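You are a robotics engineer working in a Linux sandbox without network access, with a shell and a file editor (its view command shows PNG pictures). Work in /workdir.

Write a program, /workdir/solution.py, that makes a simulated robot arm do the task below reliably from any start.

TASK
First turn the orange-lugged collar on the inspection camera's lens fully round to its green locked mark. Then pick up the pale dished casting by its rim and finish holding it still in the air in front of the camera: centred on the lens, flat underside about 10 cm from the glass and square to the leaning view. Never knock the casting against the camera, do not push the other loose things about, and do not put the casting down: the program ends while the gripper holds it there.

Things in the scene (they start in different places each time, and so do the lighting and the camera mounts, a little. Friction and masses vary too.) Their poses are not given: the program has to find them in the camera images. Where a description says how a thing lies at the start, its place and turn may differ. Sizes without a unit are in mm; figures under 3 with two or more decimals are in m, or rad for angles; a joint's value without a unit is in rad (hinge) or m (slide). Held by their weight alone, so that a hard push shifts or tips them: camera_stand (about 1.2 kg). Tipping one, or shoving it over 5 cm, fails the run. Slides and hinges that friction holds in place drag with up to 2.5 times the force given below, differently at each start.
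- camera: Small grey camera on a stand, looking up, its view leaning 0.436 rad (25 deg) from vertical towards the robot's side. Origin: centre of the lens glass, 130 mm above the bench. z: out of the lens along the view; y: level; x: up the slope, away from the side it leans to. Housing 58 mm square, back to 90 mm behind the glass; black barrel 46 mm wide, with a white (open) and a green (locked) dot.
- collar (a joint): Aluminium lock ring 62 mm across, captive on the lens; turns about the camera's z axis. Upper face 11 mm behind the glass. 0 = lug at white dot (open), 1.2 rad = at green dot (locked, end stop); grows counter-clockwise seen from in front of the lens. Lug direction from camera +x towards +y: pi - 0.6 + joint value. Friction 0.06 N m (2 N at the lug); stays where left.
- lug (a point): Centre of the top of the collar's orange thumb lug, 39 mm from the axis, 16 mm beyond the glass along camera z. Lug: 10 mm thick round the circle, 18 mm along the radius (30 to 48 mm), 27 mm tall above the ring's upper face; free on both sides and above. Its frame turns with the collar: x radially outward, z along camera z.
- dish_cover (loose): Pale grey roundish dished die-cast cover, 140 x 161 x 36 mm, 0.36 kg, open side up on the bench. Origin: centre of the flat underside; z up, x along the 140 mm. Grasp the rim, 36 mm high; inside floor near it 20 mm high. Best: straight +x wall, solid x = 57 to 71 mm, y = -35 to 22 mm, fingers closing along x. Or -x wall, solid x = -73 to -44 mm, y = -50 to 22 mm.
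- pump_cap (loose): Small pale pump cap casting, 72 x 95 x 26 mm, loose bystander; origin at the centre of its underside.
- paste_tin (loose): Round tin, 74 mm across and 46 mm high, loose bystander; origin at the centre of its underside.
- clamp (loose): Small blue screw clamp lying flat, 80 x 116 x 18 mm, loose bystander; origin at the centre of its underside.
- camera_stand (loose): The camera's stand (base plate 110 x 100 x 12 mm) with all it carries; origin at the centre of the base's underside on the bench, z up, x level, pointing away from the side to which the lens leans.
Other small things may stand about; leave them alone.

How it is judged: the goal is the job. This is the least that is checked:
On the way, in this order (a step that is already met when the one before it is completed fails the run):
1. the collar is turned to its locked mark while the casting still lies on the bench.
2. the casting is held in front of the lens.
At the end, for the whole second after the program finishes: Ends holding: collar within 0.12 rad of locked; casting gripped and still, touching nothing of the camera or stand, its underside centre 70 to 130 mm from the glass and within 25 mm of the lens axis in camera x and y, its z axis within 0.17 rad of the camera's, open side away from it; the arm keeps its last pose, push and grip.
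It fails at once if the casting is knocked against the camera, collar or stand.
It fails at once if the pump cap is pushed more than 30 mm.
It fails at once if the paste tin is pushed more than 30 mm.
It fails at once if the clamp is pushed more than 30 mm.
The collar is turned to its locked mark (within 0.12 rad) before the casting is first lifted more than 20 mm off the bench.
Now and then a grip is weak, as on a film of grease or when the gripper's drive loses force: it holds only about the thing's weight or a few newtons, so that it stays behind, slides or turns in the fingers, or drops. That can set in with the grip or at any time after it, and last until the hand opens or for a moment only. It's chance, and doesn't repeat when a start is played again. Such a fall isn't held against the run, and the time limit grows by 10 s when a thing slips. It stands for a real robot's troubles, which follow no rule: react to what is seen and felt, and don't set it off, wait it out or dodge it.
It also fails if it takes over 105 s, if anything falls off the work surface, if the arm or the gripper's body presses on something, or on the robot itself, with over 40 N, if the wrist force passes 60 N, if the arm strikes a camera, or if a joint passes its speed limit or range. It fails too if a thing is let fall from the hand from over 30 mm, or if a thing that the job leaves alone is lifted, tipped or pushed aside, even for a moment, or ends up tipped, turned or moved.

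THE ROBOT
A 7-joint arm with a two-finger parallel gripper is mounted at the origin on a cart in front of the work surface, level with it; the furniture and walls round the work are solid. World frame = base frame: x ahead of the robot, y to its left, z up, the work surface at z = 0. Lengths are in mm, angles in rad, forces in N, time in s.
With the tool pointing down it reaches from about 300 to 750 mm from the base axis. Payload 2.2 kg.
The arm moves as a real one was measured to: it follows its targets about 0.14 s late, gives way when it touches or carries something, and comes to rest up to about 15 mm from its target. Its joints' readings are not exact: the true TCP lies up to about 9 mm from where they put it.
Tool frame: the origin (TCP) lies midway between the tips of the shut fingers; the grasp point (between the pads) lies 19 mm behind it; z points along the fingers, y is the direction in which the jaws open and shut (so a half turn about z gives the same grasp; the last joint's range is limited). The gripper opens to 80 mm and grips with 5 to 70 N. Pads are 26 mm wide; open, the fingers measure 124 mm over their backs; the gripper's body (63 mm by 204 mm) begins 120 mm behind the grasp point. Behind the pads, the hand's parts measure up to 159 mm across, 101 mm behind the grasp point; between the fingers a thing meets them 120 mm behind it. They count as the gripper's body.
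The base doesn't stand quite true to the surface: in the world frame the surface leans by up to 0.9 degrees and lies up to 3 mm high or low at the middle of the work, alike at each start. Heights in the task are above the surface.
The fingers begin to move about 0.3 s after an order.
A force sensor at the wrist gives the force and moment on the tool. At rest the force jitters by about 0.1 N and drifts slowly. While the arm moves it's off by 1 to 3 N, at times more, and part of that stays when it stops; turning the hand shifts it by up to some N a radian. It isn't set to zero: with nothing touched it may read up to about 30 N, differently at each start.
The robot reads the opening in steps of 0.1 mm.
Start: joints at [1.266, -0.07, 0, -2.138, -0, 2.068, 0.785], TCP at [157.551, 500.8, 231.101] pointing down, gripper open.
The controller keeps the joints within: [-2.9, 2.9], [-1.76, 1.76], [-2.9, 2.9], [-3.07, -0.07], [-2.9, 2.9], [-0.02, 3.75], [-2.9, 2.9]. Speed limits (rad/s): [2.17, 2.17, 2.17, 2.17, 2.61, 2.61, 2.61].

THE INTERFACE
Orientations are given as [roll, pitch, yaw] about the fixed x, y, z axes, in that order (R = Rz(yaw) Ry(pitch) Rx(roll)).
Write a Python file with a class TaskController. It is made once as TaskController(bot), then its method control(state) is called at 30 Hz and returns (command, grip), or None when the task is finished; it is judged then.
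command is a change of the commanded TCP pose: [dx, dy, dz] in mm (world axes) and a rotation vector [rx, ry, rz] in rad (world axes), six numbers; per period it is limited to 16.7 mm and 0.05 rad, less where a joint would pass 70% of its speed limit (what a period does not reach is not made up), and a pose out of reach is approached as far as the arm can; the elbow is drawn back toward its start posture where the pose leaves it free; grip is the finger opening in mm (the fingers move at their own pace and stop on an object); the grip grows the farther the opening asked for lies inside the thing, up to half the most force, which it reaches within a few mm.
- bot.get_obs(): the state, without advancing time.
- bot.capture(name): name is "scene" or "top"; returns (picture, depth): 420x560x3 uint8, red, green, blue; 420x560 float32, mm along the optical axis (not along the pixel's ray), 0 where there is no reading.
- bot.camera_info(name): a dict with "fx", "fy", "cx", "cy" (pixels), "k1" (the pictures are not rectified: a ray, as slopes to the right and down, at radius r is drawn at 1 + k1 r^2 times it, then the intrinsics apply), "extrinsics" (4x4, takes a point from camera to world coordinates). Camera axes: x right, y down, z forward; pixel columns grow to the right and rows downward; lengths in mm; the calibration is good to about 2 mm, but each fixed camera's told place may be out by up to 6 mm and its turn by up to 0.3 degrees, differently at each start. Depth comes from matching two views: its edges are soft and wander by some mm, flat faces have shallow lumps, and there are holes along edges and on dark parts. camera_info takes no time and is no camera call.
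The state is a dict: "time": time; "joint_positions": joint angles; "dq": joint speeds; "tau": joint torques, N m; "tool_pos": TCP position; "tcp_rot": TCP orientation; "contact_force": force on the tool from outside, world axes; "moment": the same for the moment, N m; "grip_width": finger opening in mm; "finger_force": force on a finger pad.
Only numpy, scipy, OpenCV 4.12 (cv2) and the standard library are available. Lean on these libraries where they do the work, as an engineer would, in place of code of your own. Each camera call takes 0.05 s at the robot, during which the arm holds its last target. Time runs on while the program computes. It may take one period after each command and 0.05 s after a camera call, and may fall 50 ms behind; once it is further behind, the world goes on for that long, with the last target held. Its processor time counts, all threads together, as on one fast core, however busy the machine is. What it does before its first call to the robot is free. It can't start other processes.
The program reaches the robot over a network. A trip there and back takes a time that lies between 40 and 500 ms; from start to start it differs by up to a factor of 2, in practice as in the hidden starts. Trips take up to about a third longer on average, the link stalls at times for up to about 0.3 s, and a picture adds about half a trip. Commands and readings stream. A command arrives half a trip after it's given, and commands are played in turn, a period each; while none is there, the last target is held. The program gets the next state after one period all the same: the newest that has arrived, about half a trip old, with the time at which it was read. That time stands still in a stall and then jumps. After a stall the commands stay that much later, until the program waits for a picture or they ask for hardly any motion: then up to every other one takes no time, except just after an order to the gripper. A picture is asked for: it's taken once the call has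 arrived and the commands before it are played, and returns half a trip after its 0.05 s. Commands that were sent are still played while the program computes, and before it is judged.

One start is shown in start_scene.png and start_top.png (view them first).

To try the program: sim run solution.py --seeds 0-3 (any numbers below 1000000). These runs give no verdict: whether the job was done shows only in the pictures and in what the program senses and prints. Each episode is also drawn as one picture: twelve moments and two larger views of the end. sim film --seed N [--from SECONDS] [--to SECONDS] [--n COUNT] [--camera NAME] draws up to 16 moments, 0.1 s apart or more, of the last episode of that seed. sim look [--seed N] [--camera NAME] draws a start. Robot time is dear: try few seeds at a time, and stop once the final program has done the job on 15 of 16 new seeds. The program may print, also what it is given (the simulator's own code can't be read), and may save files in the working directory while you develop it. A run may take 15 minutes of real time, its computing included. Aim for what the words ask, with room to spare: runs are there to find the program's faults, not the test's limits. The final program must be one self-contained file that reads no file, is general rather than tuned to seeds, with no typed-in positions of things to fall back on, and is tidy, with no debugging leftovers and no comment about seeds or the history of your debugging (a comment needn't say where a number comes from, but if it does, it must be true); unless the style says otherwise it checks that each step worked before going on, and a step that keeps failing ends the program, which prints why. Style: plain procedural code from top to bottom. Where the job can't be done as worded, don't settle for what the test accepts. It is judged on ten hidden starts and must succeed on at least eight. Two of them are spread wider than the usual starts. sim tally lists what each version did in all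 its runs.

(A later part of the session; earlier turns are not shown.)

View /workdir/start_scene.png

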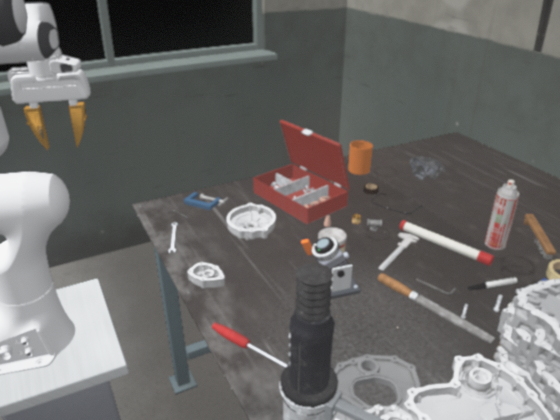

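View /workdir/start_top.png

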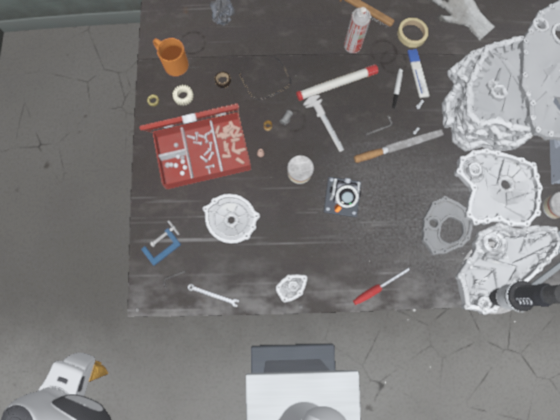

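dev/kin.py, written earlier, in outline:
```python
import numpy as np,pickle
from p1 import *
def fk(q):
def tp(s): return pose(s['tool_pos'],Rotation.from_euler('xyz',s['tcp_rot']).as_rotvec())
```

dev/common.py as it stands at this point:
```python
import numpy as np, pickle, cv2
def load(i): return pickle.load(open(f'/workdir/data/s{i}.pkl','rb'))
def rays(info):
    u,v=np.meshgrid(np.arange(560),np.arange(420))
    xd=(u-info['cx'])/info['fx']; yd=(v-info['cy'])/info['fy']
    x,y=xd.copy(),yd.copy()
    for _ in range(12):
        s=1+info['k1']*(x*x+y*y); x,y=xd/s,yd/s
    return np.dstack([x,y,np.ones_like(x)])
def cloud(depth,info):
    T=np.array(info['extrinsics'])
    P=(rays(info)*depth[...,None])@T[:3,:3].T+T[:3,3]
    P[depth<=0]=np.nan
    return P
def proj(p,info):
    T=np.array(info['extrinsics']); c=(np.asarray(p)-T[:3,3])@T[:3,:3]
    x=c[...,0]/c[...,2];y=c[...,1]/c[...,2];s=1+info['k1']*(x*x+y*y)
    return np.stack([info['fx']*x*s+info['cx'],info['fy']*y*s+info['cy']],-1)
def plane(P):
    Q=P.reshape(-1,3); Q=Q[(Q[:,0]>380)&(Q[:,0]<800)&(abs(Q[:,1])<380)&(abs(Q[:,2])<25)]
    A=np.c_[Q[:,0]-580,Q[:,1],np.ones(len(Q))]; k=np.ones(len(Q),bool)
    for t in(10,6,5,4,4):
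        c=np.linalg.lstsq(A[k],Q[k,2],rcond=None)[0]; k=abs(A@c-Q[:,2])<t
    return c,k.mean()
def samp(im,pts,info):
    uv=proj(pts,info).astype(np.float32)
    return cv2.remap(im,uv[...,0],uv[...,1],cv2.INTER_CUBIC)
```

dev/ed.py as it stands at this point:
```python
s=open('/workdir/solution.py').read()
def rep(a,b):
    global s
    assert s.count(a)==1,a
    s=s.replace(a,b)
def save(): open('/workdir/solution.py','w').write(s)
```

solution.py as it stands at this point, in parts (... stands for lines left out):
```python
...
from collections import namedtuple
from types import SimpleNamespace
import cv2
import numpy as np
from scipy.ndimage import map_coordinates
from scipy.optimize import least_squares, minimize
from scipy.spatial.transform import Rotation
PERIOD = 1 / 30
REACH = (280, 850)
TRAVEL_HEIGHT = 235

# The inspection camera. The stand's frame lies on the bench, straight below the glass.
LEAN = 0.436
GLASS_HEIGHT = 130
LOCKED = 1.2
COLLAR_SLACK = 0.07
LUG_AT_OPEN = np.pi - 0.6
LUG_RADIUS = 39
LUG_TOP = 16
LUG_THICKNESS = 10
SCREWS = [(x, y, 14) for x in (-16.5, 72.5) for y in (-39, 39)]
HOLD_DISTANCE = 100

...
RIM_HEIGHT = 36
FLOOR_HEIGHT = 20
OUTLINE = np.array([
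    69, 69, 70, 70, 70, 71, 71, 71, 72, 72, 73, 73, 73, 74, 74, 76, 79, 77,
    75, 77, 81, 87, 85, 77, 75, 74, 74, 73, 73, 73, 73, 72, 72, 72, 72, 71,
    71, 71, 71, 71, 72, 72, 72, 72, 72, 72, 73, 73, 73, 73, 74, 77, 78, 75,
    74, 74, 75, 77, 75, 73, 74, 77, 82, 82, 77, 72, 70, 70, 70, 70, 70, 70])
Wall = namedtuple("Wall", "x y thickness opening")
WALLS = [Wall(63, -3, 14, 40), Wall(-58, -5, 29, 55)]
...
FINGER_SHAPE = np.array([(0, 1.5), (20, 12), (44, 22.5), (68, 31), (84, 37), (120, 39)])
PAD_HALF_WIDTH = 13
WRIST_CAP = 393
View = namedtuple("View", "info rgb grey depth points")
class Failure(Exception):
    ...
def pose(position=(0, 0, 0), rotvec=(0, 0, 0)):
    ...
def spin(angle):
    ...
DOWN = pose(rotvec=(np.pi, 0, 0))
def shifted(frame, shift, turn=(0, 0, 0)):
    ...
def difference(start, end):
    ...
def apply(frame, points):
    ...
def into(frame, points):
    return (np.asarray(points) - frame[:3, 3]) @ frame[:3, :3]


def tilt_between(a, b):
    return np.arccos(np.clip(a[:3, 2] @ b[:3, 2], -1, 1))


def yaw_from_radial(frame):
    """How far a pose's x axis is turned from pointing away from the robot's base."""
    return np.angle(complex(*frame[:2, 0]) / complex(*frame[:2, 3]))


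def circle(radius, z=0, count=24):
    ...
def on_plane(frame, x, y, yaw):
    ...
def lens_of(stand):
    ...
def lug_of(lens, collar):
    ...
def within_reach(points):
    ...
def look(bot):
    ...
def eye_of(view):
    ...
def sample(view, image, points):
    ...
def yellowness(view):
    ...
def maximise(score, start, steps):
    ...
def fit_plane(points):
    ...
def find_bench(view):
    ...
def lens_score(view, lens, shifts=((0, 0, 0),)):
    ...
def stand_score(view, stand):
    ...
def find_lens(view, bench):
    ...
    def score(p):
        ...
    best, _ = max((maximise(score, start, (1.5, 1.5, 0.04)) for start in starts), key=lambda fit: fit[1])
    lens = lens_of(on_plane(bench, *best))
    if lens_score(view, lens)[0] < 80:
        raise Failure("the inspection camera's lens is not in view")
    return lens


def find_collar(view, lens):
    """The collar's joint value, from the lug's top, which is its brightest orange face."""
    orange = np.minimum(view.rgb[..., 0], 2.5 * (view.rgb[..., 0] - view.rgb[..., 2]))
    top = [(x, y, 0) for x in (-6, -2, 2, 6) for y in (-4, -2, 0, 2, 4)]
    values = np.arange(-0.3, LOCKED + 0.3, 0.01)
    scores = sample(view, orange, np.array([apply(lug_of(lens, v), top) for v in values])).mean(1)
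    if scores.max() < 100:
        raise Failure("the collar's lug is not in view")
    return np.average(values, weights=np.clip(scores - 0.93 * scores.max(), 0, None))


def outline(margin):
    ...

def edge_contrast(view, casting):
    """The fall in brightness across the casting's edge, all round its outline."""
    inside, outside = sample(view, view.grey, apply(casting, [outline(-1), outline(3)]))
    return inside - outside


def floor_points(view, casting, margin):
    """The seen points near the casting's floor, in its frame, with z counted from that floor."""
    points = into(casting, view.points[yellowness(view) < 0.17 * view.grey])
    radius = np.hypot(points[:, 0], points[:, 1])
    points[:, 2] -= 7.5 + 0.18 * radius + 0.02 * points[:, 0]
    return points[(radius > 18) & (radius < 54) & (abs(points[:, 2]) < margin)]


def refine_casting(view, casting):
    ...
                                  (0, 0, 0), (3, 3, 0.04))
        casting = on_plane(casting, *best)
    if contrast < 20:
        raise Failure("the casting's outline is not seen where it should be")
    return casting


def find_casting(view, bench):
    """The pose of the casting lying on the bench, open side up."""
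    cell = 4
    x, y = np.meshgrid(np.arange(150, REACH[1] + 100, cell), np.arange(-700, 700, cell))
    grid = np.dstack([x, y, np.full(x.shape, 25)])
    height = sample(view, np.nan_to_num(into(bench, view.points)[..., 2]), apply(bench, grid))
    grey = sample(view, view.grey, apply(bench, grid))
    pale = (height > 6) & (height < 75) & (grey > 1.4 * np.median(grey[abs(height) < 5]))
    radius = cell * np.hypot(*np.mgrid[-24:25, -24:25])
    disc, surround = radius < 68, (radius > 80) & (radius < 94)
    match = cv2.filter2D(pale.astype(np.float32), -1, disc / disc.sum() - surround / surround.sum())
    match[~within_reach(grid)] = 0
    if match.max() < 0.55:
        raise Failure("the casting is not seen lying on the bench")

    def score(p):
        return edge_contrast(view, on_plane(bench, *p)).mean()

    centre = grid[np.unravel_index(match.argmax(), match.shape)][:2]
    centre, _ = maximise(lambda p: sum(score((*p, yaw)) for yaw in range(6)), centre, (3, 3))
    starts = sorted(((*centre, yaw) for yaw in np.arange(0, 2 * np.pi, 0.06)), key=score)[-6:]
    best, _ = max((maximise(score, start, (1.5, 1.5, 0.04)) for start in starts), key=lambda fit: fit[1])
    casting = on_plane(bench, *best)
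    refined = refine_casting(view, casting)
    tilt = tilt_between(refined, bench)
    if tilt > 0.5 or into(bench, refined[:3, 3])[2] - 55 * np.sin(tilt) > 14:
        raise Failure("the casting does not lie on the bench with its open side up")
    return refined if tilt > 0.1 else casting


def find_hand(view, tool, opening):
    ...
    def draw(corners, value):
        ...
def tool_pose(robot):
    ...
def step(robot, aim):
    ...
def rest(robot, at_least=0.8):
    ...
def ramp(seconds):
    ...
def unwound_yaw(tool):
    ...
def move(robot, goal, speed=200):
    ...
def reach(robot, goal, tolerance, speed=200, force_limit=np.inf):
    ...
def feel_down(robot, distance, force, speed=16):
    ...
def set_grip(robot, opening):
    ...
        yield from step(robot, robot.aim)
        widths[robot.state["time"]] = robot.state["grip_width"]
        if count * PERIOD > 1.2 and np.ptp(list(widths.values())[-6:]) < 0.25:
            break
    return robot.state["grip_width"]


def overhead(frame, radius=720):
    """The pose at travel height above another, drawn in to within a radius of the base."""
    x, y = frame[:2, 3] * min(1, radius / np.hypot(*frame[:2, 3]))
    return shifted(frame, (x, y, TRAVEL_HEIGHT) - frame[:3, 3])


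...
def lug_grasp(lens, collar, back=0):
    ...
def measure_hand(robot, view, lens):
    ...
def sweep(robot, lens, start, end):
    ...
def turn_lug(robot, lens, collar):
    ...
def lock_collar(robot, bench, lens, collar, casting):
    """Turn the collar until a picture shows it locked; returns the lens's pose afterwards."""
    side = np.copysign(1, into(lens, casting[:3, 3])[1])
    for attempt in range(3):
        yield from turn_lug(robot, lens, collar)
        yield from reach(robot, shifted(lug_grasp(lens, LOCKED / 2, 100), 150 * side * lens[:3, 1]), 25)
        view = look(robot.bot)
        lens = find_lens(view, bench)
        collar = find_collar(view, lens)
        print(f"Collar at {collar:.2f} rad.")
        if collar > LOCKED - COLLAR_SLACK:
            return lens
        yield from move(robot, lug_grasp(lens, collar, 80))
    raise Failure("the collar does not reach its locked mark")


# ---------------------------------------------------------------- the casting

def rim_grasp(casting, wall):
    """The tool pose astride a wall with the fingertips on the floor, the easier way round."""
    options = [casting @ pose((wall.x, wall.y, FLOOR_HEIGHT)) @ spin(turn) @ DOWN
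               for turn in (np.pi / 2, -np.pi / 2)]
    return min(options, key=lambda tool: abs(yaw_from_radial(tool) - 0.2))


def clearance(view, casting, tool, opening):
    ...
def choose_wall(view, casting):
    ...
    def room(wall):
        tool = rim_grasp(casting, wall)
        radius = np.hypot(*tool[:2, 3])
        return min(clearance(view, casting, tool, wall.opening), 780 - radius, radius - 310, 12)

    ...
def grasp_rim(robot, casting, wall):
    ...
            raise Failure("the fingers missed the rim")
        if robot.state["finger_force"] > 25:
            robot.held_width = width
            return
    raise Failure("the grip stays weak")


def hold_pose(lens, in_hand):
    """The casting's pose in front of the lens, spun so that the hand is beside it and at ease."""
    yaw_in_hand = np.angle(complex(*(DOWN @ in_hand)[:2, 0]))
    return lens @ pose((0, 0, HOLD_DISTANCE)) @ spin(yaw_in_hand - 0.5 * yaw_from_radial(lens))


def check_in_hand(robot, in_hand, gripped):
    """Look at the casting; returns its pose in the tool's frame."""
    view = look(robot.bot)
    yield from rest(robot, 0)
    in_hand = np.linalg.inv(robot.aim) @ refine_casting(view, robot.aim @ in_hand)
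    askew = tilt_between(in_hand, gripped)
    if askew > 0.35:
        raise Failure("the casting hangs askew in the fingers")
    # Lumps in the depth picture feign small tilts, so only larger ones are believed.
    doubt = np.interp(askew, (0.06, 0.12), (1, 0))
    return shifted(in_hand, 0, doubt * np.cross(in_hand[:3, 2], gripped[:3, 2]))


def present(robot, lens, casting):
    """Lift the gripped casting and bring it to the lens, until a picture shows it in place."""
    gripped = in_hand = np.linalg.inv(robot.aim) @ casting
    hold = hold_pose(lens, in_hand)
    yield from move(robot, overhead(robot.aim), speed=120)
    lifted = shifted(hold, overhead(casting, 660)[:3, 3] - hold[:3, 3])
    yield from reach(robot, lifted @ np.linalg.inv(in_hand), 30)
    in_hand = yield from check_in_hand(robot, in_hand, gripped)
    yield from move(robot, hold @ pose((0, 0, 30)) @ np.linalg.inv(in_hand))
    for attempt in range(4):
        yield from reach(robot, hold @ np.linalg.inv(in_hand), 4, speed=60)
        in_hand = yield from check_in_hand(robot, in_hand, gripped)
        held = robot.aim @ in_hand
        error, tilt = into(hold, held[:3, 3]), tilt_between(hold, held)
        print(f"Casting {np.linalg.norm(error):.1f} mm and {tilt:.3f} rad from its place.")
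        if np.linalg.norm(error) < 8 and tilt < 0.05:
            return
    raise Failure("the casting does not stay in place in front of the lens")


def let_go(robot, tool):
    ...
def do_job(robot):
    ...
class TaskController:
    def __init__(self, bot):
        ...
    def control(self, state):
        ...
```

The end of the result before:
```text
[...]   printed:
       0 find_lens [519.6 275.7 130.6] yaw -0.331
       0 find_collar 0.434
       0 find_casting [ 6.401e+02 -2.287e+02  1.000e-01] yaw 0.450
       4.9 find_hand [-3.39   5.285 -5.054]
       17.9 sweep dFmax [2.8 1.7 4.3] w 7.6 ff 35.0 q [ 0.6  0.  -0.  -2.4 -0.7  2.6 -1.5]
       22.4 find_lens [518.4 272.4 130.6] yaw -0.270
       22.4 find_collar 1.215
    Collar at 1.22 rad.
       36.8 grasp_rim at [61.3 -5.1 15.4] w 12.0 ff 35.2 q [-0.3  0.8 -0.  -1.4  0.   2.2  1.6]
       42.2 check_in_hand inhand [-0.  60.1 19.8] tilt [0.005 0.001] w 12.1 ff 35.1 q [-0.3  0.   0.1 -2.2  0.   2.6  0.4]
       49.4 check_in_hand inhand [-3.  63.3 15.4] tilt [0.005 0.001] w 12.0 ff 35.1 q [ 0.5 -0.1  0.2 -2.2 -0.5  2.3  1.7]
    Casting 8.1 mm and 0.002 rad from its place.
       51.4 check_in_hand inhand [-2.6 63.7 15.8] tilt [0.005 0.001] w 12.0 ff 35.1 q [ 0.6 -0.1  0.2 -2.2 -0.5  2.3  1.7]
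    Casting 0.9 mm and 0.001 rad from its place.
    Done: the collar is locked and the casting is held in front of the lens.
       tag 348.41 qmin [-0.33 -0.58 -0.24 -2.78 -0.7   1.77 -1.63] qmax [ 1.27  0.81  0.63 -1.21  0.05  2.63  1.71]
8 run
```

```bash
cd /workdir/dev; cat > a6.py <<'E'
import sys,pickle,glob; sys.path.insert(0,'..')
from solution import *
from kin import tp
from common import proj
import solution; sys.modules["program"]=solution
np.set_printoptions(suppress=True,linewidth=200)
class U(pickle.Unpickler):
    def find_class(s,m,n):
        if n=='Wall': return type('W',(tuple,),{'__new__':lambda c,*a:tuple.__new__(c,a)})
        return super().find_class(m,n)
class B:
    def __init__(s,p): s.p=p
    def capture(s,n): return s.p[2],s.p[3]
    def camera_info(s,n): return s.p[1]
cases=[]
for f in sorted(glob.glob('../data/r_*.pkl')):
    LOG,PICS,EV=U(open(f,'rb')).load()
    g=[e for e in EV if e[0]=='grasp_rim']
    if not g: continue
    g=g[-1]; s,_,off,_=LOG[g[2]]; ih=np.linalg.inv(shifted(tp(s),off))@g[3][0]
    for p in PICS[:-1]:
        if p[0]>g[2]: cases.append((f[10:16],look(B(p)),shifted(tp(p[4]),off)@ih))
if __name__=='__main__':
  ims=[];E=[]
  for tag,v,G in cases:
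    try: H=refine_casting(v,G)
    except Failure as e: print(tag,e); continue
    t=tilt_between(G,H); E.append(t)
    print(tag,into(G,H[:3,3]).round(1),(H[:3,2]@G[:3,:2]).round(3),len(floor_points(v,H,8)))
    if t>.06 and len(ims)<5:
        im=cv2.resize(v.rgb[...,::-1].astype(np.uint8),None,fx=4,fy=4); z=above=into(G,v.points); z=z[...,2]-7.5-.18*np.hypot(z[...,0],z[...,1])
        d=cv2.resize(cv2.applyColorMap(np.clip(np.nan_to_num(z,nan=-99)*6+128,0,255).astype(np.uint8),cv2.COLORMAP_TURBO),None,fx=4,fy=4,interpolation=0)
        for p in apply(H,outline(0)): cv2.circle(im,tuple((proj(p,v.info)*4+1.5).astype(int)),2,(0,0,255),-1)
        ims.append(np.vstack([cv2.getRectSubPix(m,(380,380),tuple(proj(G[:3,3],v.info)*4)) for m in(im,d)]))
  print(np.sort(E).round(3))
  if ims: cv2.imwrite('../pics/a.png',np.hstack(ims))
E
python3 a6.py; cp ../pics/a.png ../pics/b.png; python3 a5.py 343.75 348.41 357.56 345.57
```

View /workdir/pics/b.png

View /workdir/pics/a.png

```text
340.40 [-2.6  0.2 -2.4] [0.002 0.043] 610
340.40 [ 0.5  2.4 -1.6] [-0.051 -0.026] 675
343.59 [-0.2  4.5 -2.2] [0.017 0.027] 508
343.75 [-2.2  3.7 -4.9] [0.017 0.001] 916
343.75 [-0.8 -0.3 -3.6] [0.023 0.017] 892
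344.40 [ 0.4 15.1  7.2] [-0.006 -0.192] 250
344.40 [ 0.9  4.9 -1.8] [ 0.011 -0.012] 607
344.40 [-0.2  7.4 -0.2] [ 0.041 -0.065] 467
345.57 [-0.5  1.5 -2.3] [-0.018  0.065] 811
345.57 [ 1.5  0.3 -2.2] [-0.016  0.031] 889
348.41 [ 0.9 -5.1 -4.3] [-0.023  0.001] 472
348.41 [-1.9 -2.   0. ] [-0.029  0.01 ] 1114
348.41 [-2.4 -2.4 -0.3] [-0.017  0.006] 1086
350.07 [ 3.7  1.3 -3.8] [-0.026  0.064] 877
350.07 [-1.4  5.  -3.8] [0.012 0.013] 1021
351.45 [-0.7  4.1 -4.5] [ 0.031 -0.038] 647
351.45 [ 0.9 -2.6 -2.1] [ 0.036 -0.01 ] 951
354.59 [-0.2 -0.4 -3.9] [-0.039  0.004] 573
354.59 [-0.7  2.2 -3.1] [-0.058  0.004] 961
357.56 [ 0.8 -1.2 -2.6] [-0.024  0.004] 604
357.56 [-0.2 -1.8 -2.4] [-0.014  0.035] 695
368.06 [0.  6.1 0.2] [-0.026 -0.031] 587
368.06 [ 0.5  2.7 -3.4] [-0.025  0.015] 621
368.33 [ 2.2  5.9 -4.5] [-0.026 -0.024] 326
368.33 [-1.   6.2 -5.4] [-0.007 -0.021] 924
368.75 [ 2.8 -2.5 -0. ] [0.048 0.036] 955
368.75 [2.1 0.9 0.4] [0.031 0.032] 816
369.46 [-1.8  0.9 -2.9] [-0.051  0.039] 786
369.46 [-4.3  4.7 -3.5] [-0.029  0.007] 1236
369.80 [ 2.2  1.3 -1.3] [-0.037 -0.031] 828
369.80 [ 5.1 -4.5 -2.3] [-0.049  0.022] 657
369.92 [-2.6  7.5 -2.6] [-0.005 -0.009] 852
369.92 [-2.1  5.4 -1.8] [0.    0.009] 880
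[0.009 0.011 0.016 0.017 0.017 0.018 0.023 0.023 0.024 0.029 0.029 0.03  0.03  0.032 0.035 0.035 0.037 0.038 0.039 0.04  0.043 0.044 0.048 0.049 0.054 0.057 0.058 0.06  0.064 0.067 0.069 0.077 0.193]
```

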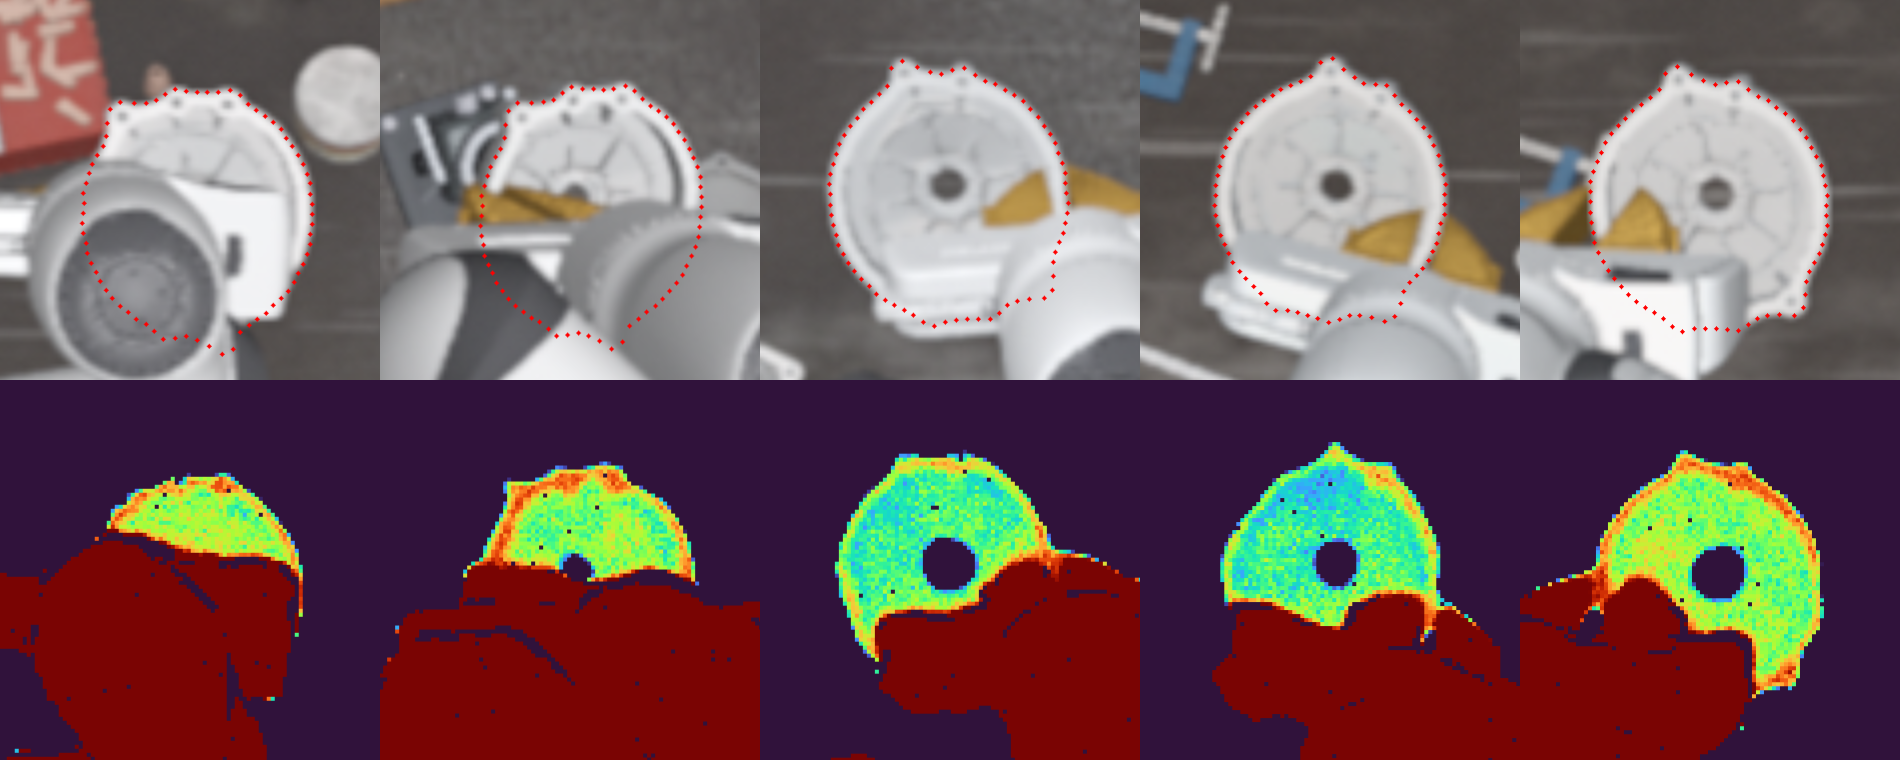

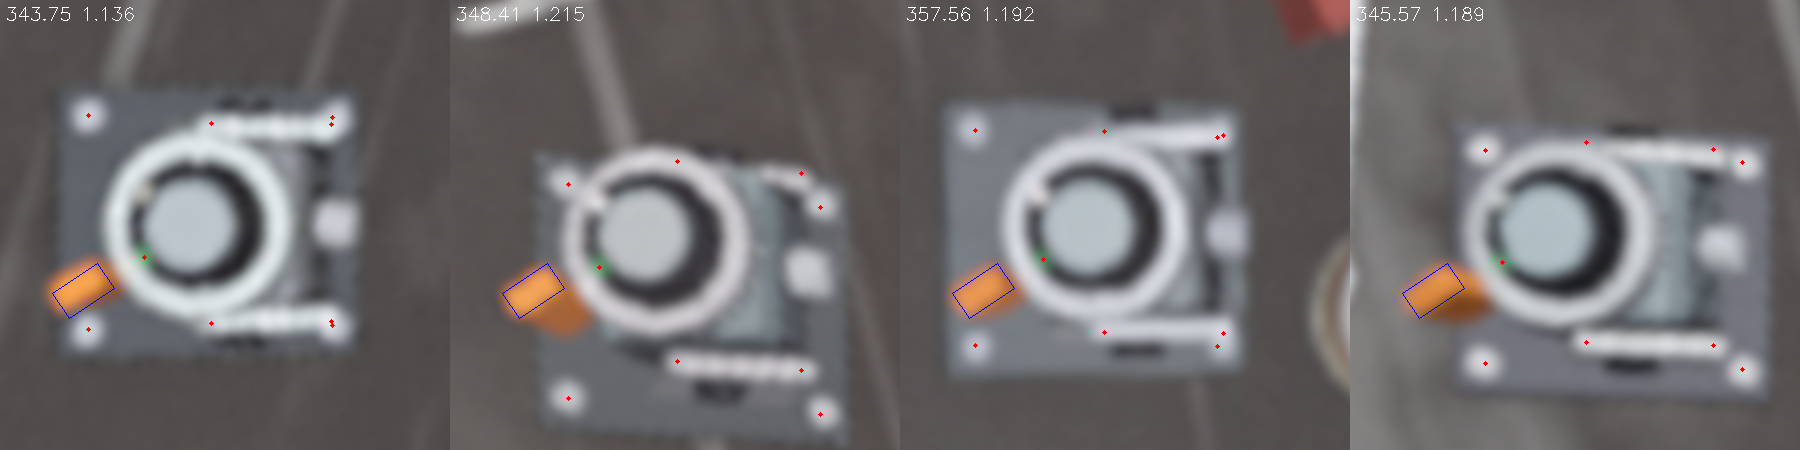

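```bash
cd /workdir/dev; cat > a7.py <<'E'
from a6 import *
im=np.full((1000,1800,3),255,np.uint8); n=0
for f in sorted(glob.glob('../data/r_*.pkl')):
    LOG,PICS,EV=U(open(f,'rb')).load()
    _,i,j,(L,a,b)=[e for e in EV if e[0]=='sweep'][0]; first=lug_of(L,a); T0=None; D=[]
    Ls=[e[2] for e in EV if e[0]=='find_lens']; cs=[e[2] for e in EV if e[0]=='find_collar']
    for k in range(i,j):
        s,aim,off,c=LOG[k]; T=tp(s)
        if T0 is None: T0=T
        D.append((a+difference(T0,T)[1]@L[:3,2],s['moment']@L[:3,2],s['tau'][6]))
    D=np.array(D); D[:,1:]-=D[0,1:]; ox,oy=(n%4)*450,(n//4)*250; n+=1
    cv2.line(im,(ox+360,oy),(ox+360,oy+250),(200,200,200)); cv2.line(im,(ox,oy+125),(ox+440,oy+125),(200,200,200))
    for c,col in((1,(0,0,255)),(2,(255,0,0))): cv2.polylines(im,[np.c_[ox+D[:,0]*300,oy+125-D[:,c]*220].astype(np.int32)],False,col)
    cv2.putText(im,'%s dyaw %.3f read %.3f'%(f[10:16],difference(Ls[0],Ls[1])[1][2],cs[1]),(ox+5,oy+20),0,.55,0)
cv2.imwrite('../pics/a.png',im)
E
python3 a7.py
```

View /workdir/pics/a.png

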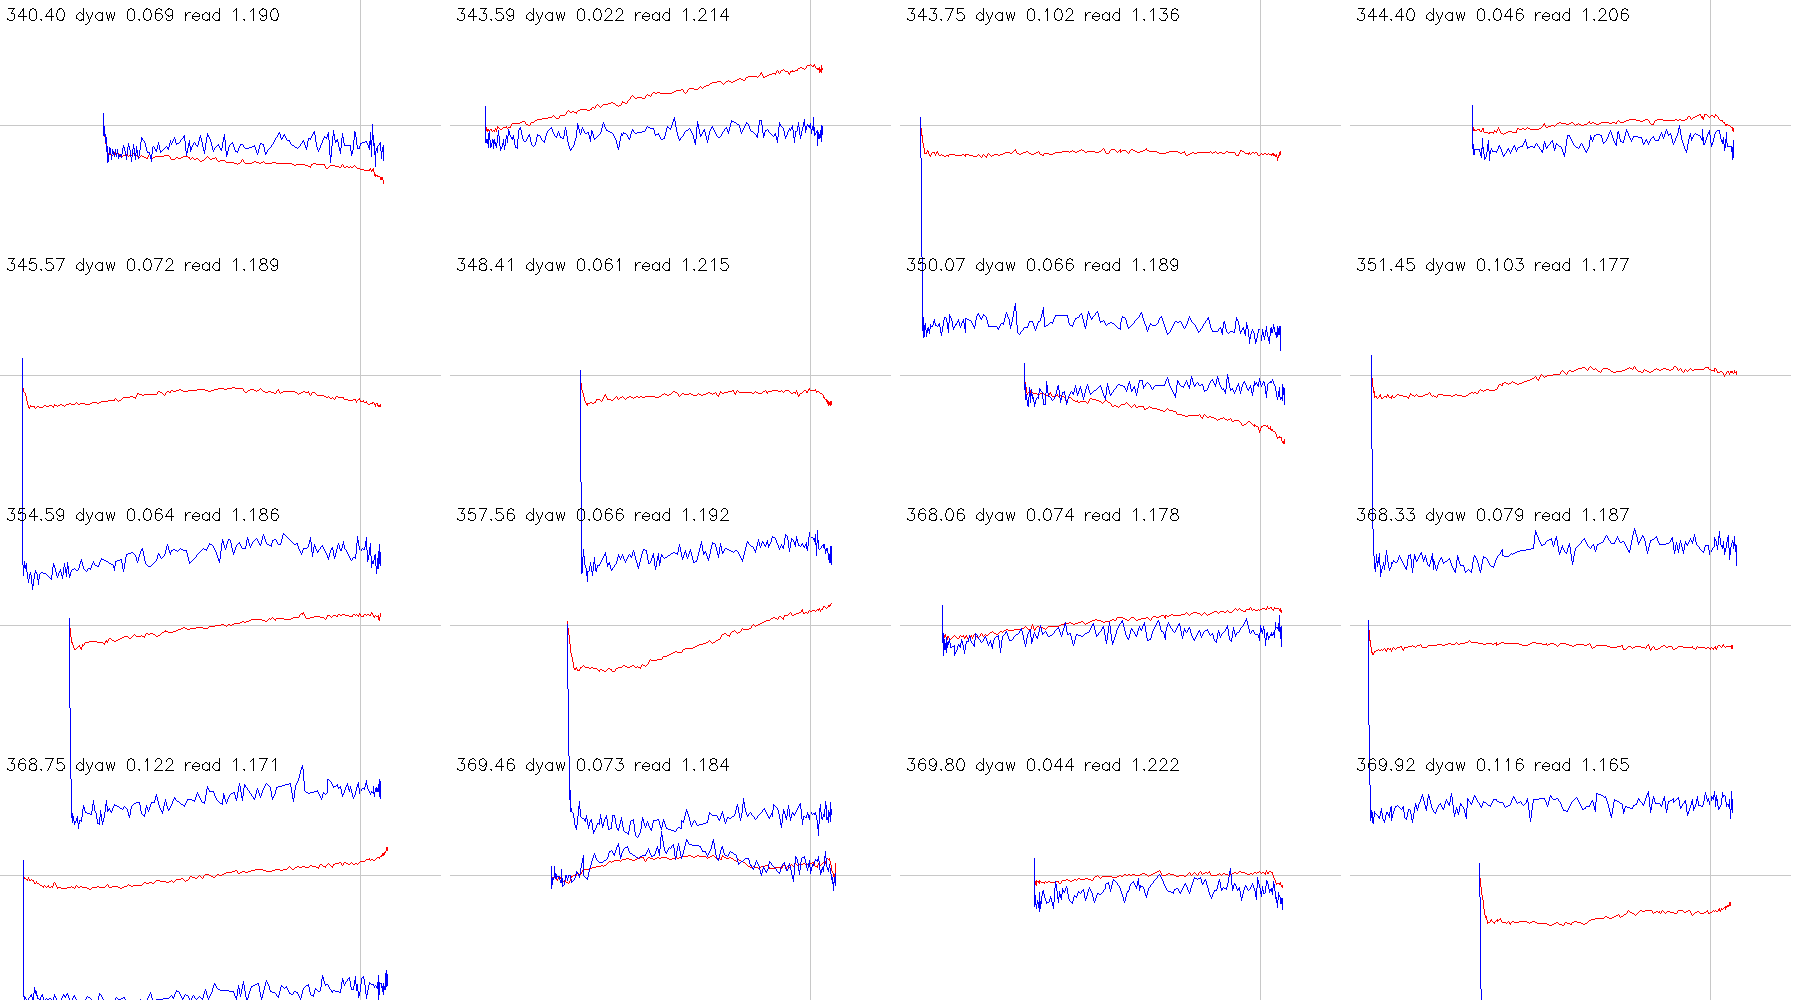

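```bash
cd /workdir/dev; cp ../solution.py v2_solution.py; python3 - <<'E'
from ed import *
import ed
def between(a,b,new):
    i=ed.s.index(a); j=ed.s.index(b,i); ed.s=ed.s[:i]+new+ed.s[j:]
between('def overhead','def rim_grasp','''def overhead(frame, farthest=720):
    """The pose at travel height above another, neither too near the robot's base nor too far."""
    radius = radius_of(frame)
    x, y = frame[:2, 3] * np.clip(radius, 430, farthest) / radius
    return shifted(frame, (x, y, TRAVEL_HEIGHT) - frame[:3, 3])


# ---------------------------------------------------------------- the collar

def along_lens(lens):
    """The tool pose facing the lens, the way round that leaves the last joint room to turn."""
    return lens @ spin(np.pi if yaw_from_radial(lens) < -0.4 else 0) @ DOWN


def lug_grasp(lens, collar):
    """The tool pose with the pads on either side of the lug.

    Close to the base the hand stands more upright than the lens, or the elbow could not fold enough.
    """
    upright = np.interp(radius_of(lens), (420, 520), (0.33, 0))
    lug = lug_of(lens, collar) @ pose((1, 0, 9 * upright - 17), (0, -upright, 0))
    return lug @ spin(np.pi) @ np.linalg.inv(lens) @ along_lens(lens)


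def measure_hand(robot, view, lens):
    """Show the fingers to the top camera close to the lens, and correct the arm's readings."""
    goal = overhead(shifted(along_lens(lens), -65 * lens[:3, 0]))
    for _ in range(15):
        sight = eye_of(view) - goal[:3, 3]
        if sight @ lens[:3, 0] > 0.27 * np.linalg.norm(sight):
            break
        goal = overhead(shifted(goal, -10 * lens[:3, 0]))
    robot.grip = 40
    yield from reach(robot, goal, 30, speed=270)
    view = look(robot.bot)
    yield from rest(robot, 0)
    robot.offset = robot.offset + find_hand(view, tool_pose(robot), robot.state["grip_width"])
    robot.aim = tool_pose(robot)


def sweep(robot, lens, angle):
    """Carry the gripped lug round the lens axis, steering out the arm's drift off the circle.

    The hand leans lightly on the stand meanwhile, so that the stand stays put on the bench.
    """
    start, axis, trim = robot.aim, lens[:3, 2], np.zeros(3)

    def turned_by(turn):
        return lens @ spin(turn) @ np.linalg.inv(lens) @ start

    lean = -4 * (axis + (0, 0, 1))
    yield from move(robot, shifted(start, lean))
    for share in np.r_[ramp(1.5 + 4 * angle), np.ones(10)]:
        tool = tool_pose(robot)
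        drift = tool[:3, 3] - turned_by(difference(start, tool)[1] @ axis)[:3, 3]
        trim = np.clip(trim - 0.7 * PERIOD * (drift - axis * (drift @ axis)), -12, 12)
        yield from step(robot, shifted(turned_by(share * angle), trim + lean))
    yield from move(robot, shifted(robot.aim, -lean))
    yield from rest(robot, 0.3)


def turn_lug(robot, lens, collar):
    """Grip the lug and twist it to the end stop; a mere push could tip the light stand."""
    grasp, axis = lug_grasp(lens, collar), lens[:3, 2]
    robot.grip = 60
    # Coming in from behind takes up the joints' slack in the direction of the turn.
    yield from reach(robot, shifted(grasp, 38 * axis - 13 * lug_of(lens, collar)[:3, 1]), 8)
    try:
        yield from reach(robot, grasp, 1.8, speed=45, force_limit=6)
        width = yield from set_grip(robot, 0)
        if abs(width - LUG_THICKNESS) > 5:
            raise Failure("the fingers missed the lug")
        yield from rest(robot, 0)
        collar += difference(grasp, robot.aim)[1] @ axis
        yield from sweep(robot, lens, LOCKED + OVERTRAVEL - collar)
    except Failure as failure:
        print("Letting go of the lug:", failure)
    yield from set_grip(robot, 45)
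    yield from move(robot, shifted(robot.aim, 70 * axis), speed=80)


def lock_collar(robot, bench, lens, collar, casting):
    """Turn the collar until a picture shows it locked; returns the lens's pose afterwards."""
    aside = pose((-65, np.copysign(170, into(lens, casting[:3, 3])[1]), 0))
    for slack in (COLLAR_SLACK / 2, COLLAR_SLACK, COLLAR_SLACK):
        yield from turn_lug(robot, lens, collar)
        yield from reach(robot, overhead(shifted(along_lens(lens), lens[:3, :3] @ aside[:3, 3])), 30)
        view = look(robot.bot)
        lens = find_lens(view, bench)
        collar = find_collar(view, lens)
        print(f"Collar at {collar:.2f} rad.")
        if collar > LOCKED - slack:
            return lens
        yield from move(robot, overhead(lug_grasp(lens, collar)))
    raise Failure("the collar does not reach its locked mark")


# ---------------------------------------------------------------- the casting

''')
rep('''    aside = pose((-65, np.copysign(170, into(lens, casting[:3, 3])[1]), 0))
''','''    aside = lens[:3, :3] @ (-65, np.copysign(170, into(lens, casting[:3, 3])[1]), 0)
''')
rep('lens[:3, :3] @ aside[:3, 3])','aside)')
rep('COLLAR_SLACK = 0.07\n','COLLAR_SLACK = 0.08\nOVERTRAVEL = 0.1  # the fingers and the stand give a little before the stop is hard home\n')
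rep('''def yaw_from_radial''','''def radius_of(frame):
    return np.hypot(*frame[:2, 3])


def yaw_from_radial''')
rep('radius = np.hypot(*tool[:2, 3])','radius = radius_of(tool)')
between('def hold_pose','def check_in_hand','''def hold_pose(lens, in_hand):
    """The casting's pose in front of the lens, spun so that the hand is beside it.

    Where the arm has room the hand comes further round to the robot's side, which shows
    more of the casting to the top camera; the last joint is kept clear of its limits.
    """
    yaw_in_hand = np.angle(complex(*(DOWN @ in_hand)[:2, 0]))
    round_to_robot = np.sign(in_hand[1, 3]) * np.interp(radius_of(lens), (480, 580), (0, 0.5))
    ease = -1.9 * yaw_from_radial(lens)
    turn = np.clip(round_to_robot, ease - 1.2, ease + 2.4)
    return lens @ pose((0, 0, HOLD_DISTANCE)) @ spin(yaw_in_hand + turn)


''')
rep('''    in_hand = np.linalg.inv(robot.aim) @ refine_casting(view, robot.aim @ in_hand)
''','''    if hidden_share(view, robot.aim @ in_hand) > 0.65:
        print("The hand hides the casting; going by the grip alone.")
        return in_hand
    in_hand = np.linalg.inv(robot.aim) @ refine_casting(view, robot.aim @ in_hand)
''')
between('def floor_points','def find_casting','''def covered(view, casting):
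    """A mask of the fingers and whatever else lies in front of the casting, with its soft edges."""
    mask = (yellowness(view) > 0.2 * view.grey) | (into(casting, view.points)[..., 2] > RIM_HEIGHT + 35)
    return cv2.dilate(mask.astype(np.float32), np.ones((7, 7)))


def hidden_share(view, casting):
    floor = np.vstack([circle(radius, 15) for radius in (25, 37, 49)])
    return sample(view, covered(view, casting), apply(casting, floor)).mean()


def refine_casting(view, casting):
    """Correct a rough pose of the casting: height and tilt from depth, the rest from its outline."""
    mask = covered(view, casting)
    for margin in (35, 15, 8):
        points = into(casting, view.points[mask == 0])
        radius = np.hypot(points[:, 0], points[:, 1])
        points[:, 2] -= 7.5 + 0.18 * radius + 0.02 * points[:, 0]  # the dished floor's own shape
        floor = points[(radius > 18) & (radius < 54) & (abs(points[:, 2]) < margin)]
        seen = sample(view, mask, apply(casting, outline(0))) == 0
        if len(floor) < 120 or seen.sum() < 10:
            raise Failure("too little of the casting is seen where it should be")
        casting = casting @ fit_plane(floor)
        best, contrast = maximise(lambda p: edge_contrast(view, on_plane(casting, *p))[seen].mean(),
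                                  (0, 0, 0), (3, 3, 0.04))
        casting = on_plane(casting, *best)
    if contrast < 20:
        raise Failure("the casting's outline is not seen where it should be")
    return casting


''')
rep('overhead(casting, 660)','overhead(casting, 590)')
save()
s=open('a6.py').read().replace('len(floor_points(v,H,8))','round(hidden_share(v,G),2)');open('a6.py','w').write(s)
E
python3 a6.py
cat > k3.py <<'E'
import kin
from kin import ikstep,fk,Q0
import sys; sys.path.insert(0,'..')
from solution import *
W=np.r_[0,1,1,1,1,1,1.]; np.set_printoptions(suppress=True,linewidth=200)
class R: pass
def go(r,G,speed=200):
    g=move(r,G,speed); next(g); r.state={}
    try:
        while True:
            q=ikstep(r.q,r.aim,.012,W); r.v=max(r.v,abs(q-r.q).max()*30); r.q=q; r.Q.append(q); r.e=max(r.e,np.linalg.norm(fk(q)[0][:3,3]-r.aim[:3,3])); g.send({})
    except StopIteration: pass
    for _ in range(20): r.q=ikstep(r.q,G,.012,W)
rng=np.random.default_rng(0)
for n in range(44):
    x=rng.uniform(400,680);sg=rng.choice([-1,1]);y=sg*rng.uniform(30,310);yaw=rng.uniform(-.5,.5)
    C=pose((rng.uniform(430,720),np.clip(y-sg*rng.uniform(220,480),-280,280),0),(0,0,rng.uniform(0,6.3)))
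    L=lens_of(pose((x,y,0),(0,0,yaw))); r=R(); r.q=Q0.copy(); r.aim=fk(Q0)[0]; r.grip=0; r.held_width=None; r.Q=[];r.v=r.e=0; out=[]
    def ph():
        Q=np.array(r.Q); out.append('v%.1f e%2.0f q4 %.2f q5 %.1f q6 %.1f q7 %.1f'%(r.v,r.e,Q[:,3].min(),abs(Q[:,4]).max(),Q[:,5].max(),abs(Q[:,6]).max())); r.Q=[];r.v=r.e=0
    go(r,overhead(shifted(along_lens(L),-65*L[:3,0])),270); go(r,shifted(lug_grasp(L,0),38*L[:3,2]))
    for c in(0,.4,.8,1.3): go(r,lug_grasp(L,c),20)
    go(r,shifted(r.aim,70*L[:3,2]),80); go(r,overhead(shifted(along_lens(L),L[:3,:3]@(-65,-sg*170,0)))); ph()
    T=rim_grasp(C,WALLS[0]); 
    if radius_of(T)>768: T=rim_grasp(C,WALLS[1])
    go(r,overhead(T),270); go(r,T); go(r,overhead(T),120); ph(); ih=np.linalg.inv(T)@C; H=hold_pose(L,ih); I=np.linalg.inv(ih)
    go(r,shifted(H,overhead(C,590)[:3,3]-H[:3,3])@I); go(r,H@pose((0,0,30))@I); go(r,H@I); ph()
    print('%3.0f %4.0f %5.2f'%(x,y,yaw),' | '.join(out))
E
python3 k3.py
```

```text
340.40 [-3.  -0.3 -2.8] [0.011 0.054] 0.51
340.40 [ 0.4  1.8 -2. ] [-0.045 -0.012] 0.47
343.59 [-0.3  4.3 -2.4] [0.019 0.033] 0.56
343.75 [-2.4  3.8 -5. ] [ 0.021 -0.002] 0.3
343.75 [-1.1 -0.  -4. ] [0.03  0.006] 0.38
344.40 [ 0.4 13.5  4.4] [ 0.007 -0.131] 0.71
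344.40 [ 0.6  3.9 -2.5] [0.021 0.01 ] 0.44
344.40 [-0.2  6.4 -1.1] [ 0.048 -0.039] 0.58
345.57 [-0.9  2.3 -3. ] [-0.007  0.041] 0.47
345.57 [ 1.7  0.2 -2.4] [-0.013  0.024] 0.37
348.41 [ 1.  -5.1 -4.4] [-0.022  0.002] 0.69
348.41 [-2.2 -2.4 -0.1] [-0.022  0.014] 0.17
348.41 [-2.6 -2.5 -0.4] [-0.012  0.011] 0.2
350.07 [ 3.5  2.  -4.3] [-0.021  0.05 ] 0.37
350.07 [-1.7  5.2 -3.9] [0.017 0.007] 0.27
351.45 [-0.5  4.6 -4.9] [ 0.027 -0.049] 0.52
351.45 [ 1.3 -2.3 -2.3] [ 0.029 -0.016] 0.26
354.59 [-0.4 -1.  -4.4] [-0.033  0.021] 0.59
354.59 [-1.   2.1 -3.3] [-0.05   0.007] 0.24
357.56 [ 0.7 -1.8 -3. ] [-0.019  0.018] 0.54
357.56 [-0.4 -2.2 -2.7] [-0.008  0.047] 0.47
368.06 [-0.3  5.2 -0.6] [-0.02  -0.007] 0.54
368.06 [ 0.3  1.9 -4.1] [-0.015  0.035] 0.5
368.33 [ 1.7  4.7 -6.1] [-0.016  0.019] 0.71
368.33 [-1.2  6.2 -5.5] [-0.003 -0.02 ] 0.3
368.75 [ 3.  -2.1 -0.2] [0.044 0.031] 0.33
368.75 [2.3 1.4 0.1] [0.026 0.018] 0.43
369.46 [-2.1  1.5 -3.3] [-0.044  0.026] 0.42
369.46 [-4.5  4.9 -3.6] [-0.024  0.004] 0.13
369.80 [ 2.   1.  -1.4] [-0.035 -0.023] 0.4
369.80 [ 4.7 -5.4 -3. ] [-0.039  0.045] 0.5
369.92 [-3.1  7.8 -3.1] [ 0.003 -0.026] 0.5
369.92 [-2.6  5.6 -2. ] [0.007 0.   ] 0.42
[0.007 0.016 0.019 0.02  0.021 0.021 0.022 0.024 0.025 0.025 0.026 0.026 0.027 0.027 0.03  0.032 0.033 0.038 0.038 0.039 0.042 0.042 0.047 0.047 0.05  0.051 0.054 0.054 0.055 0.056 0.06  0.062 0.132]
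578   41 -0.48 v1.3 e 0 q4 -2.76 q5 0.8 q6 2.8 q7 1.9 | v0.9 e 0 q4 -2.75 q5 0.7 q6 2.5 q7 1.5 | v1.2 e 0 q4 -2.65 q5 0.1 q6 2.7 q7 1.6
604 -182  0.44 v1.1 e 0 q4 -2.77 q5 0.8 q6 2.8 q7 0.8 | v2.1 e 0 q4 -2.65 q5 0.4 q6 2.5 q7 0.4 | v1.2 e 0 q4 -2.38 q5 0.5 q6 2.5 q7 0.4
409   79  0.36 v0.7 e 0 q4 -2.92 q5 0.4 q6 2.6 q7 1.0 | v1.0 e 0 q4 -2.79 q5 0.2 q6 2.5 q7 0.8 | v0.8 e 0 q4 -3.02 q5 0.4 q6 2.5 q7 0.6
408   65  0.17 v0.7 e 0 q4 -2.93 q5 0.4 q6 2.6 q7 1.2 | v1.2 e 0 q4 -2.82 q5 0.2 q6 2.5 q7 0.6 | v0.8 e 0 q4 -3.00 q5 0.4 q6 2.5 q7 0.8
679  222  0.15 v1.0 e 0 q4 -2.33 q5 0.3 q6 2.9 q7 1.7 | v0.9 e 0 q4 -2.23 q5 0.1 q6 2.7 q7 1.4 | v1.2 e 0 q4 -2.54 q5 0.3 q6 2.7 q7 1.4
602  177 -0.19 v1.5 e 0 q4 -2.63 q5 0.7 q6 2.8 q7 2.1 | v0.9 e 0 q4 -2.62 q5 0.4 q6 2.6 q7 1.8 | v0.9 e 0 q4 -2.64 q5 0.3 q6 2.6 q7 1.6
500  120  0.09 v0.9 e 0 q4 -2.87 q5 0.4 q6 3.0 q7 1.8 | v1.4 e 0 q4 -2.79 q5 0.1 q6 2.6 q7 0.6 | v0.7 e 0 q4 -2.83 q5 0.4 q6 2.6 q7 0.8
464  204 -0.42 v1.3 e 0 q4 -2.74 q5 0.8 q6 2.6 q7 1.5 | v0.7 e 0 q4 -2.74 q5 0.7 q6 2.4 q7 1.1 | v1.2 e 0 q4 -2.59 q5 0.3 q6 2.6 q7 1.7
645 -124 -0.35 v1.4 e 0 q4 -2.60 q5 0.4 q6 3.0 q7 1.9 | v0.8 e 0 q4 -2.15 q5 0.4 q6 2.5 q7 1.5 | v0.7 e 0 q4 -2.40 q5 0.5 q6 2.6 q7 1.6
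415 -143 -0.30 v1.1 e 0 q4 -2.93 q5 0.5 q6 2.7 q7 1.3 | v0.8 e 0 q4 -2.84 q5 0.1 q6 2.6 q7 1.2 | v1.2 e 0 q4 -2.95 q5 0.4 q6 2.5 q7 2.0
588  294 -0.13 v1.4 e 0 q4 -2.57 q5 0.7 q6 2.7 q7 1.9 | v0.7 e 0 q4 -2.57 q5 0.4 q6 2.6 q7 1.6 | v1.0 e 0 q4 -2.78 q5 0.2 q6 2.6 q7 1.6
523 -297 -0.00 v1.5 e 0 q4 -2.90 q5 0.8 q6 2.8 q7 1.2 | v0.8 e 0 q4 -2.71 q5 0.4 q6 2.6 q7 0.6 | v1.1 e 0 q4 -2.68 q5 0.4 q6 2.7 q7 1.3
666 -242 -0.00 v1.4 e 0 q4 -2.71 q5 0.7 q6 2.8 q7 0.9 | v0.7 e 0 q4 -2.34 q5 0.2 q6 2.7 q7 0.5 | v1.0 e 0 q4 -2.52 q5 0.3 q6 2.7 q7 1.0
606 -229  0.43 v1.0 e 0 q4 -2.79 q5 0.8 q6 2.7 q7 0.8 | v0.8 e 0 q4 -2.60 q5 0.4 q6 2.6 q7 0.3 | v1.0 e 0 q4 -2.77 q5 0.6 q6 2.6 q7 1.0
671  272  0.48 v0.9 e 0 q4 -2.34 q5 0.3 q6 2.9 q7 1.1 | v1.0 e 0 q4 -1.98 q5 0.2 q6 2.5 q7 0.6 | v1.0 e 0 q4 -2.52 q5 0.4 q6 2.7 q7 0.5
649 -260 -0.02 v1.4 e 0 q4 -2.73 q5 0.7 q6 2.8 q7 0.9 | v0.6 e 0 q4 -2.38 q5 0.3 q6 2.7 q7 0.4 | v1.2 e 0 q4 -2.75 q5 0.4 q6 2.6 q7 1.5
475 -154  0.43 v1.3 e 0 q4 -2.93 q5 0.5 q6 2.8 q7 1.0 | v1.6 e 0 q4 -2.82 q5 0.2 q6 2.7 q7 2.2 | v1.2 e 0 q4 -2.77 q5 0.1 q6 2.6 q7 2.1
408  231 -0.48 v1.2 e 0 q4 -2.67 q5 0.7 q6 2.6 q7 1.4 | v1.3 e 0 q4 -2.67 q5 0.7 q6 2.3 q7 0.9 | v1.3 e 0 q4 -2.67 q5 0.2 q6 2.6 q7 1.2
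419  -49 -0.16 v1.1 e 0 q4 -2.89 q5 0.5 q6 2.6 q7 1.3 | v1.2 e 0 q4 -2.82 q5 0.1 q6 2.5 q7 1.3 | v1.5 e 0 q4 -2.97 q5 0.5 q6 2.4 q7 1.9
472   98  0.39 v0.7 e 0 q4 -2.87 q5 0.4 q6 2.9 q7 1.1 | v0.7 e 0 q4 -2.64 q5 0.1 q6 2.6 q7 0.4 | v0.6 e 0 q4 -2.88 q5 0.2 q6 2.6 q7 0.6
564  257  0.06 v1.2 e 0 q4 -2.62 q5 0.6 q6 2.9 q7 2.4 | v1.1 e 0 q4 -2.62 q5 0.2 q6 2.7 q7 1.0 | v0.8 e 0 q4 -2.74 q5 0.2 q6 2.7 q7 1.6
575  299 -0.13 v1.4 e 0 q4 -2.60 q5 0.7 q6 2.7 q7 1.9 | v0.7 e 0 q4 -2.59 q5 0.5 q6 2.6 q7 1.6 | v0.9 e 0 q4 -2.55 q5 0.2 q6 2.6 q7 1.7
441  285 -0.46 v1.2 e 0 q4 -2.65 q5 0.7 q6 2.5 q7 1.3 | v0.9 e 0 q4 -2.65 q5 0.6 q6 2.3 q7 0.8 | v1.1 e 0 q4 -2.53 q5 0.3 q6 2.5 q7 1.3
403 -132 -0.42 v1.1 e 0 q4 -2.91 q5 0.5 q6 2.6 q7 1.4 | v1.2 e 0 q4 -2.81 q5 0.1 q6 2.5 q7 1.4 | v0.8 e 0 q4 -3.02 q5 0.4 q6 2.5 q7 1.7
664  272 -0.44 v1.4 e 0 q4 -2.38 q5 0.7 q6 2.5 q7 1.6 | v0.7 e 0 q4 -2.47 q5 0.5 q6 2.6 q7 1.2 | v1.5 e 0 q4 -2.52 q5 0.6 q6 2.6 q7 1.7
673 -247 -0.19 v1.5 e 0 q4 -2.67 q5 0.5 q6 2.9 q7 0.9 | v0.8 e 0 q4 -2.21 q5 0.2 q6 2.7 q7 0.9 | v1.3 e 0 q4 -2.69 q5 0.3 q6 2.7 q7 1.9
543  309 -0.18 v1.3 e 0 q4 -2.66 q5 0.7 q6 2.7 q7 1.8 | v0.7 e 0 q4 -2.66 q5 0.5 q6 2.6 q7 1.4 | v0.7 e 0 q4 -2.73 q5 0.2 q6 2.6 q7 1.5
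587 -298  0.43 v1.0 e 0 q4 -2.83 q5 0.9 q6 2.6 q7 0.8 | v1.2 e 0 q4 -2.55 q5 0.4 q6 2.4 q7 1.1 | v1.2 e 0 q4 -2.61 q5 0.2 q6 2.7 q7 1.1
440 -230 -0.33 v1.2 e 0 q4 -2.97 q5 0.6 q6 3.0 q7 1.3 | v1.0 e 0 q4 -2.84 q5 0.1 q6 2.6 q7 1.0 | v1.5 e 0 q4 -2.84 q5 0.5 q6 2.6 q7 1.9
562   84  0.03 v1.0 e 0 q4 -2.73 q5 0.4 q6 3.1 q7 1.9 | v1.3 e 0 q4 -2.64 q5 0.1 q6 2.7 q7 1.0 | v0.9 e 0 q4 -2.73 q5 0.4 q6 2.7 q7 1.1
560 -246  0.48 v1.0 e 0 q4 -2.84 q5 0.8 q6 2.7 q7 0.8 | v1.3 e 0 q4 -2.69 q5 0.4 q6 2.4 q7 1.3 | v1.3 e 0 q4 -2.59 q5 0.1 q6 2.6 q7 1.3
588  -85  0.08 v1.5 e 0 q4 -2.74 q5 0.6 q6 3.0 q7 1.0 | v1.0 e 0 q4 -2.62 q5 0.2 q6 2.7 q7 0.8 | v1.3 e 0 q4 -2.67 q5 0.2 q6 2.7 q7 1.7
540   80 -0.11 v1.1 e 0 q4 -2.81 q5 0.6 q6 3.0 q7 2.2 | v0.9 e 0 q4 -2.77 q5 0.1 q6 2.6 q7 1.3 | v1.3 e 0 q4 -2.80 q5 0.1 q6 2.6 q7 1.3
511  275 -0.03 v1.3 e 0 q4 -2.75 q5 0.8 q6 2.8 q7 2.0 | v0.7 e 0 q4 -2.75 q5 0.7 q6 2.5 q7 1.6 | v1.1 e 0 q4 -2.67 q5 0.2 q6 2.7 q7 1.2
436   50  0.37 v0.8 e 0 q4 -2.90 q5 0.4 q6 2.7 q7 1.0 | v1.5 e 0 q4 -2.69 q5 0.2 q6 2.5 q7 1.0 | v1.6 e 0 q4 -2.98 q5 0.4 q6 2.4 q7 1.0
589 -119  0.21 v1.5 e 0 q4 -2.77 q5 0.7 q6 2.9 q7 1.0 | v1.0 e 0 q4 -2.69 q5 0.3 q6 2.6 q7 0.9 | v0.8 e 0 q4 -2.63 q5 0.3 q6 2.7 q7 1.4
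426  -85  0.31 v1.0 e 0 q4 -2.94 q5 0.5 q6 2.8 q7 0.9 | v1.6 e 0 q4 -2.87 q5 0.1 q6 2.6 q7 1.8 | v1.1 e 0 q4 -2.98 q5 0.3 q6 2.6 q7 1.7
670  254 -0.02 v1.0 e 0 q4 -2.33 q5 0.4 q6 2.8 q7 2.1 | v0.9 e 0 q4 -2.33 q5 0.2 q6 2.7 q7 1.1 | v1.0 e 0 q4 -2.52 q5 0.3 q6 2.7 q7 1.9
656  264 -0.12 v1.5 e 0 q4 -2.41 q5 0.8 q6 2.7 q7 2.1 | v0.9 e 0 q4 -2.41 q5 0.2 q6 2.6 q7 1.8 | v0.8 e 0 q4 -2.58 q5 0.3 q6 2.6 q7 1.8
536 -148  0.38 v1.5 e 0 q4 -2.85 q5 0.8 q6 2.8 q7 1.4 | v0.9 e 0 q4 -2.83 q5 0.3 q6 2.6 q7 1.0 | v0.7 e 0 q4 -2.77 q5 0.3 q6 2.6 q7 1.1
624  253 -0.27 v1.5 e 0 q4 -2.53 q5 0.7 q6 2.7 q7 1.8 | v1.0 e 0 q4 -2.53 q5 0.4 q6 2.6 q7 1.9 | v1.1 e 0 q4 -2.59 q5 0.4 q6 2.6 q7 1.9
432 -144 -0.50 v1.2 e 0 q4 -2.89 q5 0.6 q6 2.8 q7 1.6 | v1.5 e 0 q4 -2.71 q5 0.3 q6 2.5 q7 2.1 | v0.9 e 0 q4 -2.83 q5 0.6 q6 2.5 q7 2.2
597 -305  0.34 v1.0 e 0 q4 -2.82 q5 0.9 q6 2.6 q7 0.8 | v1.4 e 0 q4 -2.53 q5 0.4 q6 2.5 q7 0.5 | v1.0 e 0 q4 -2.56 q5 0.6 q6 2.7 q7 1.0
541  241  0.41 v0.9 e 0 q4 -2.65 q5 0.3 q6 3.1 q7 1.5 | v0.8 e 0 q4 -2.49 q5 0.2 q6 2.6 q7 0.6 | v0.8 e 0 q4 -2.65 q5 0.5 q6 2.7 q7 0.9
```

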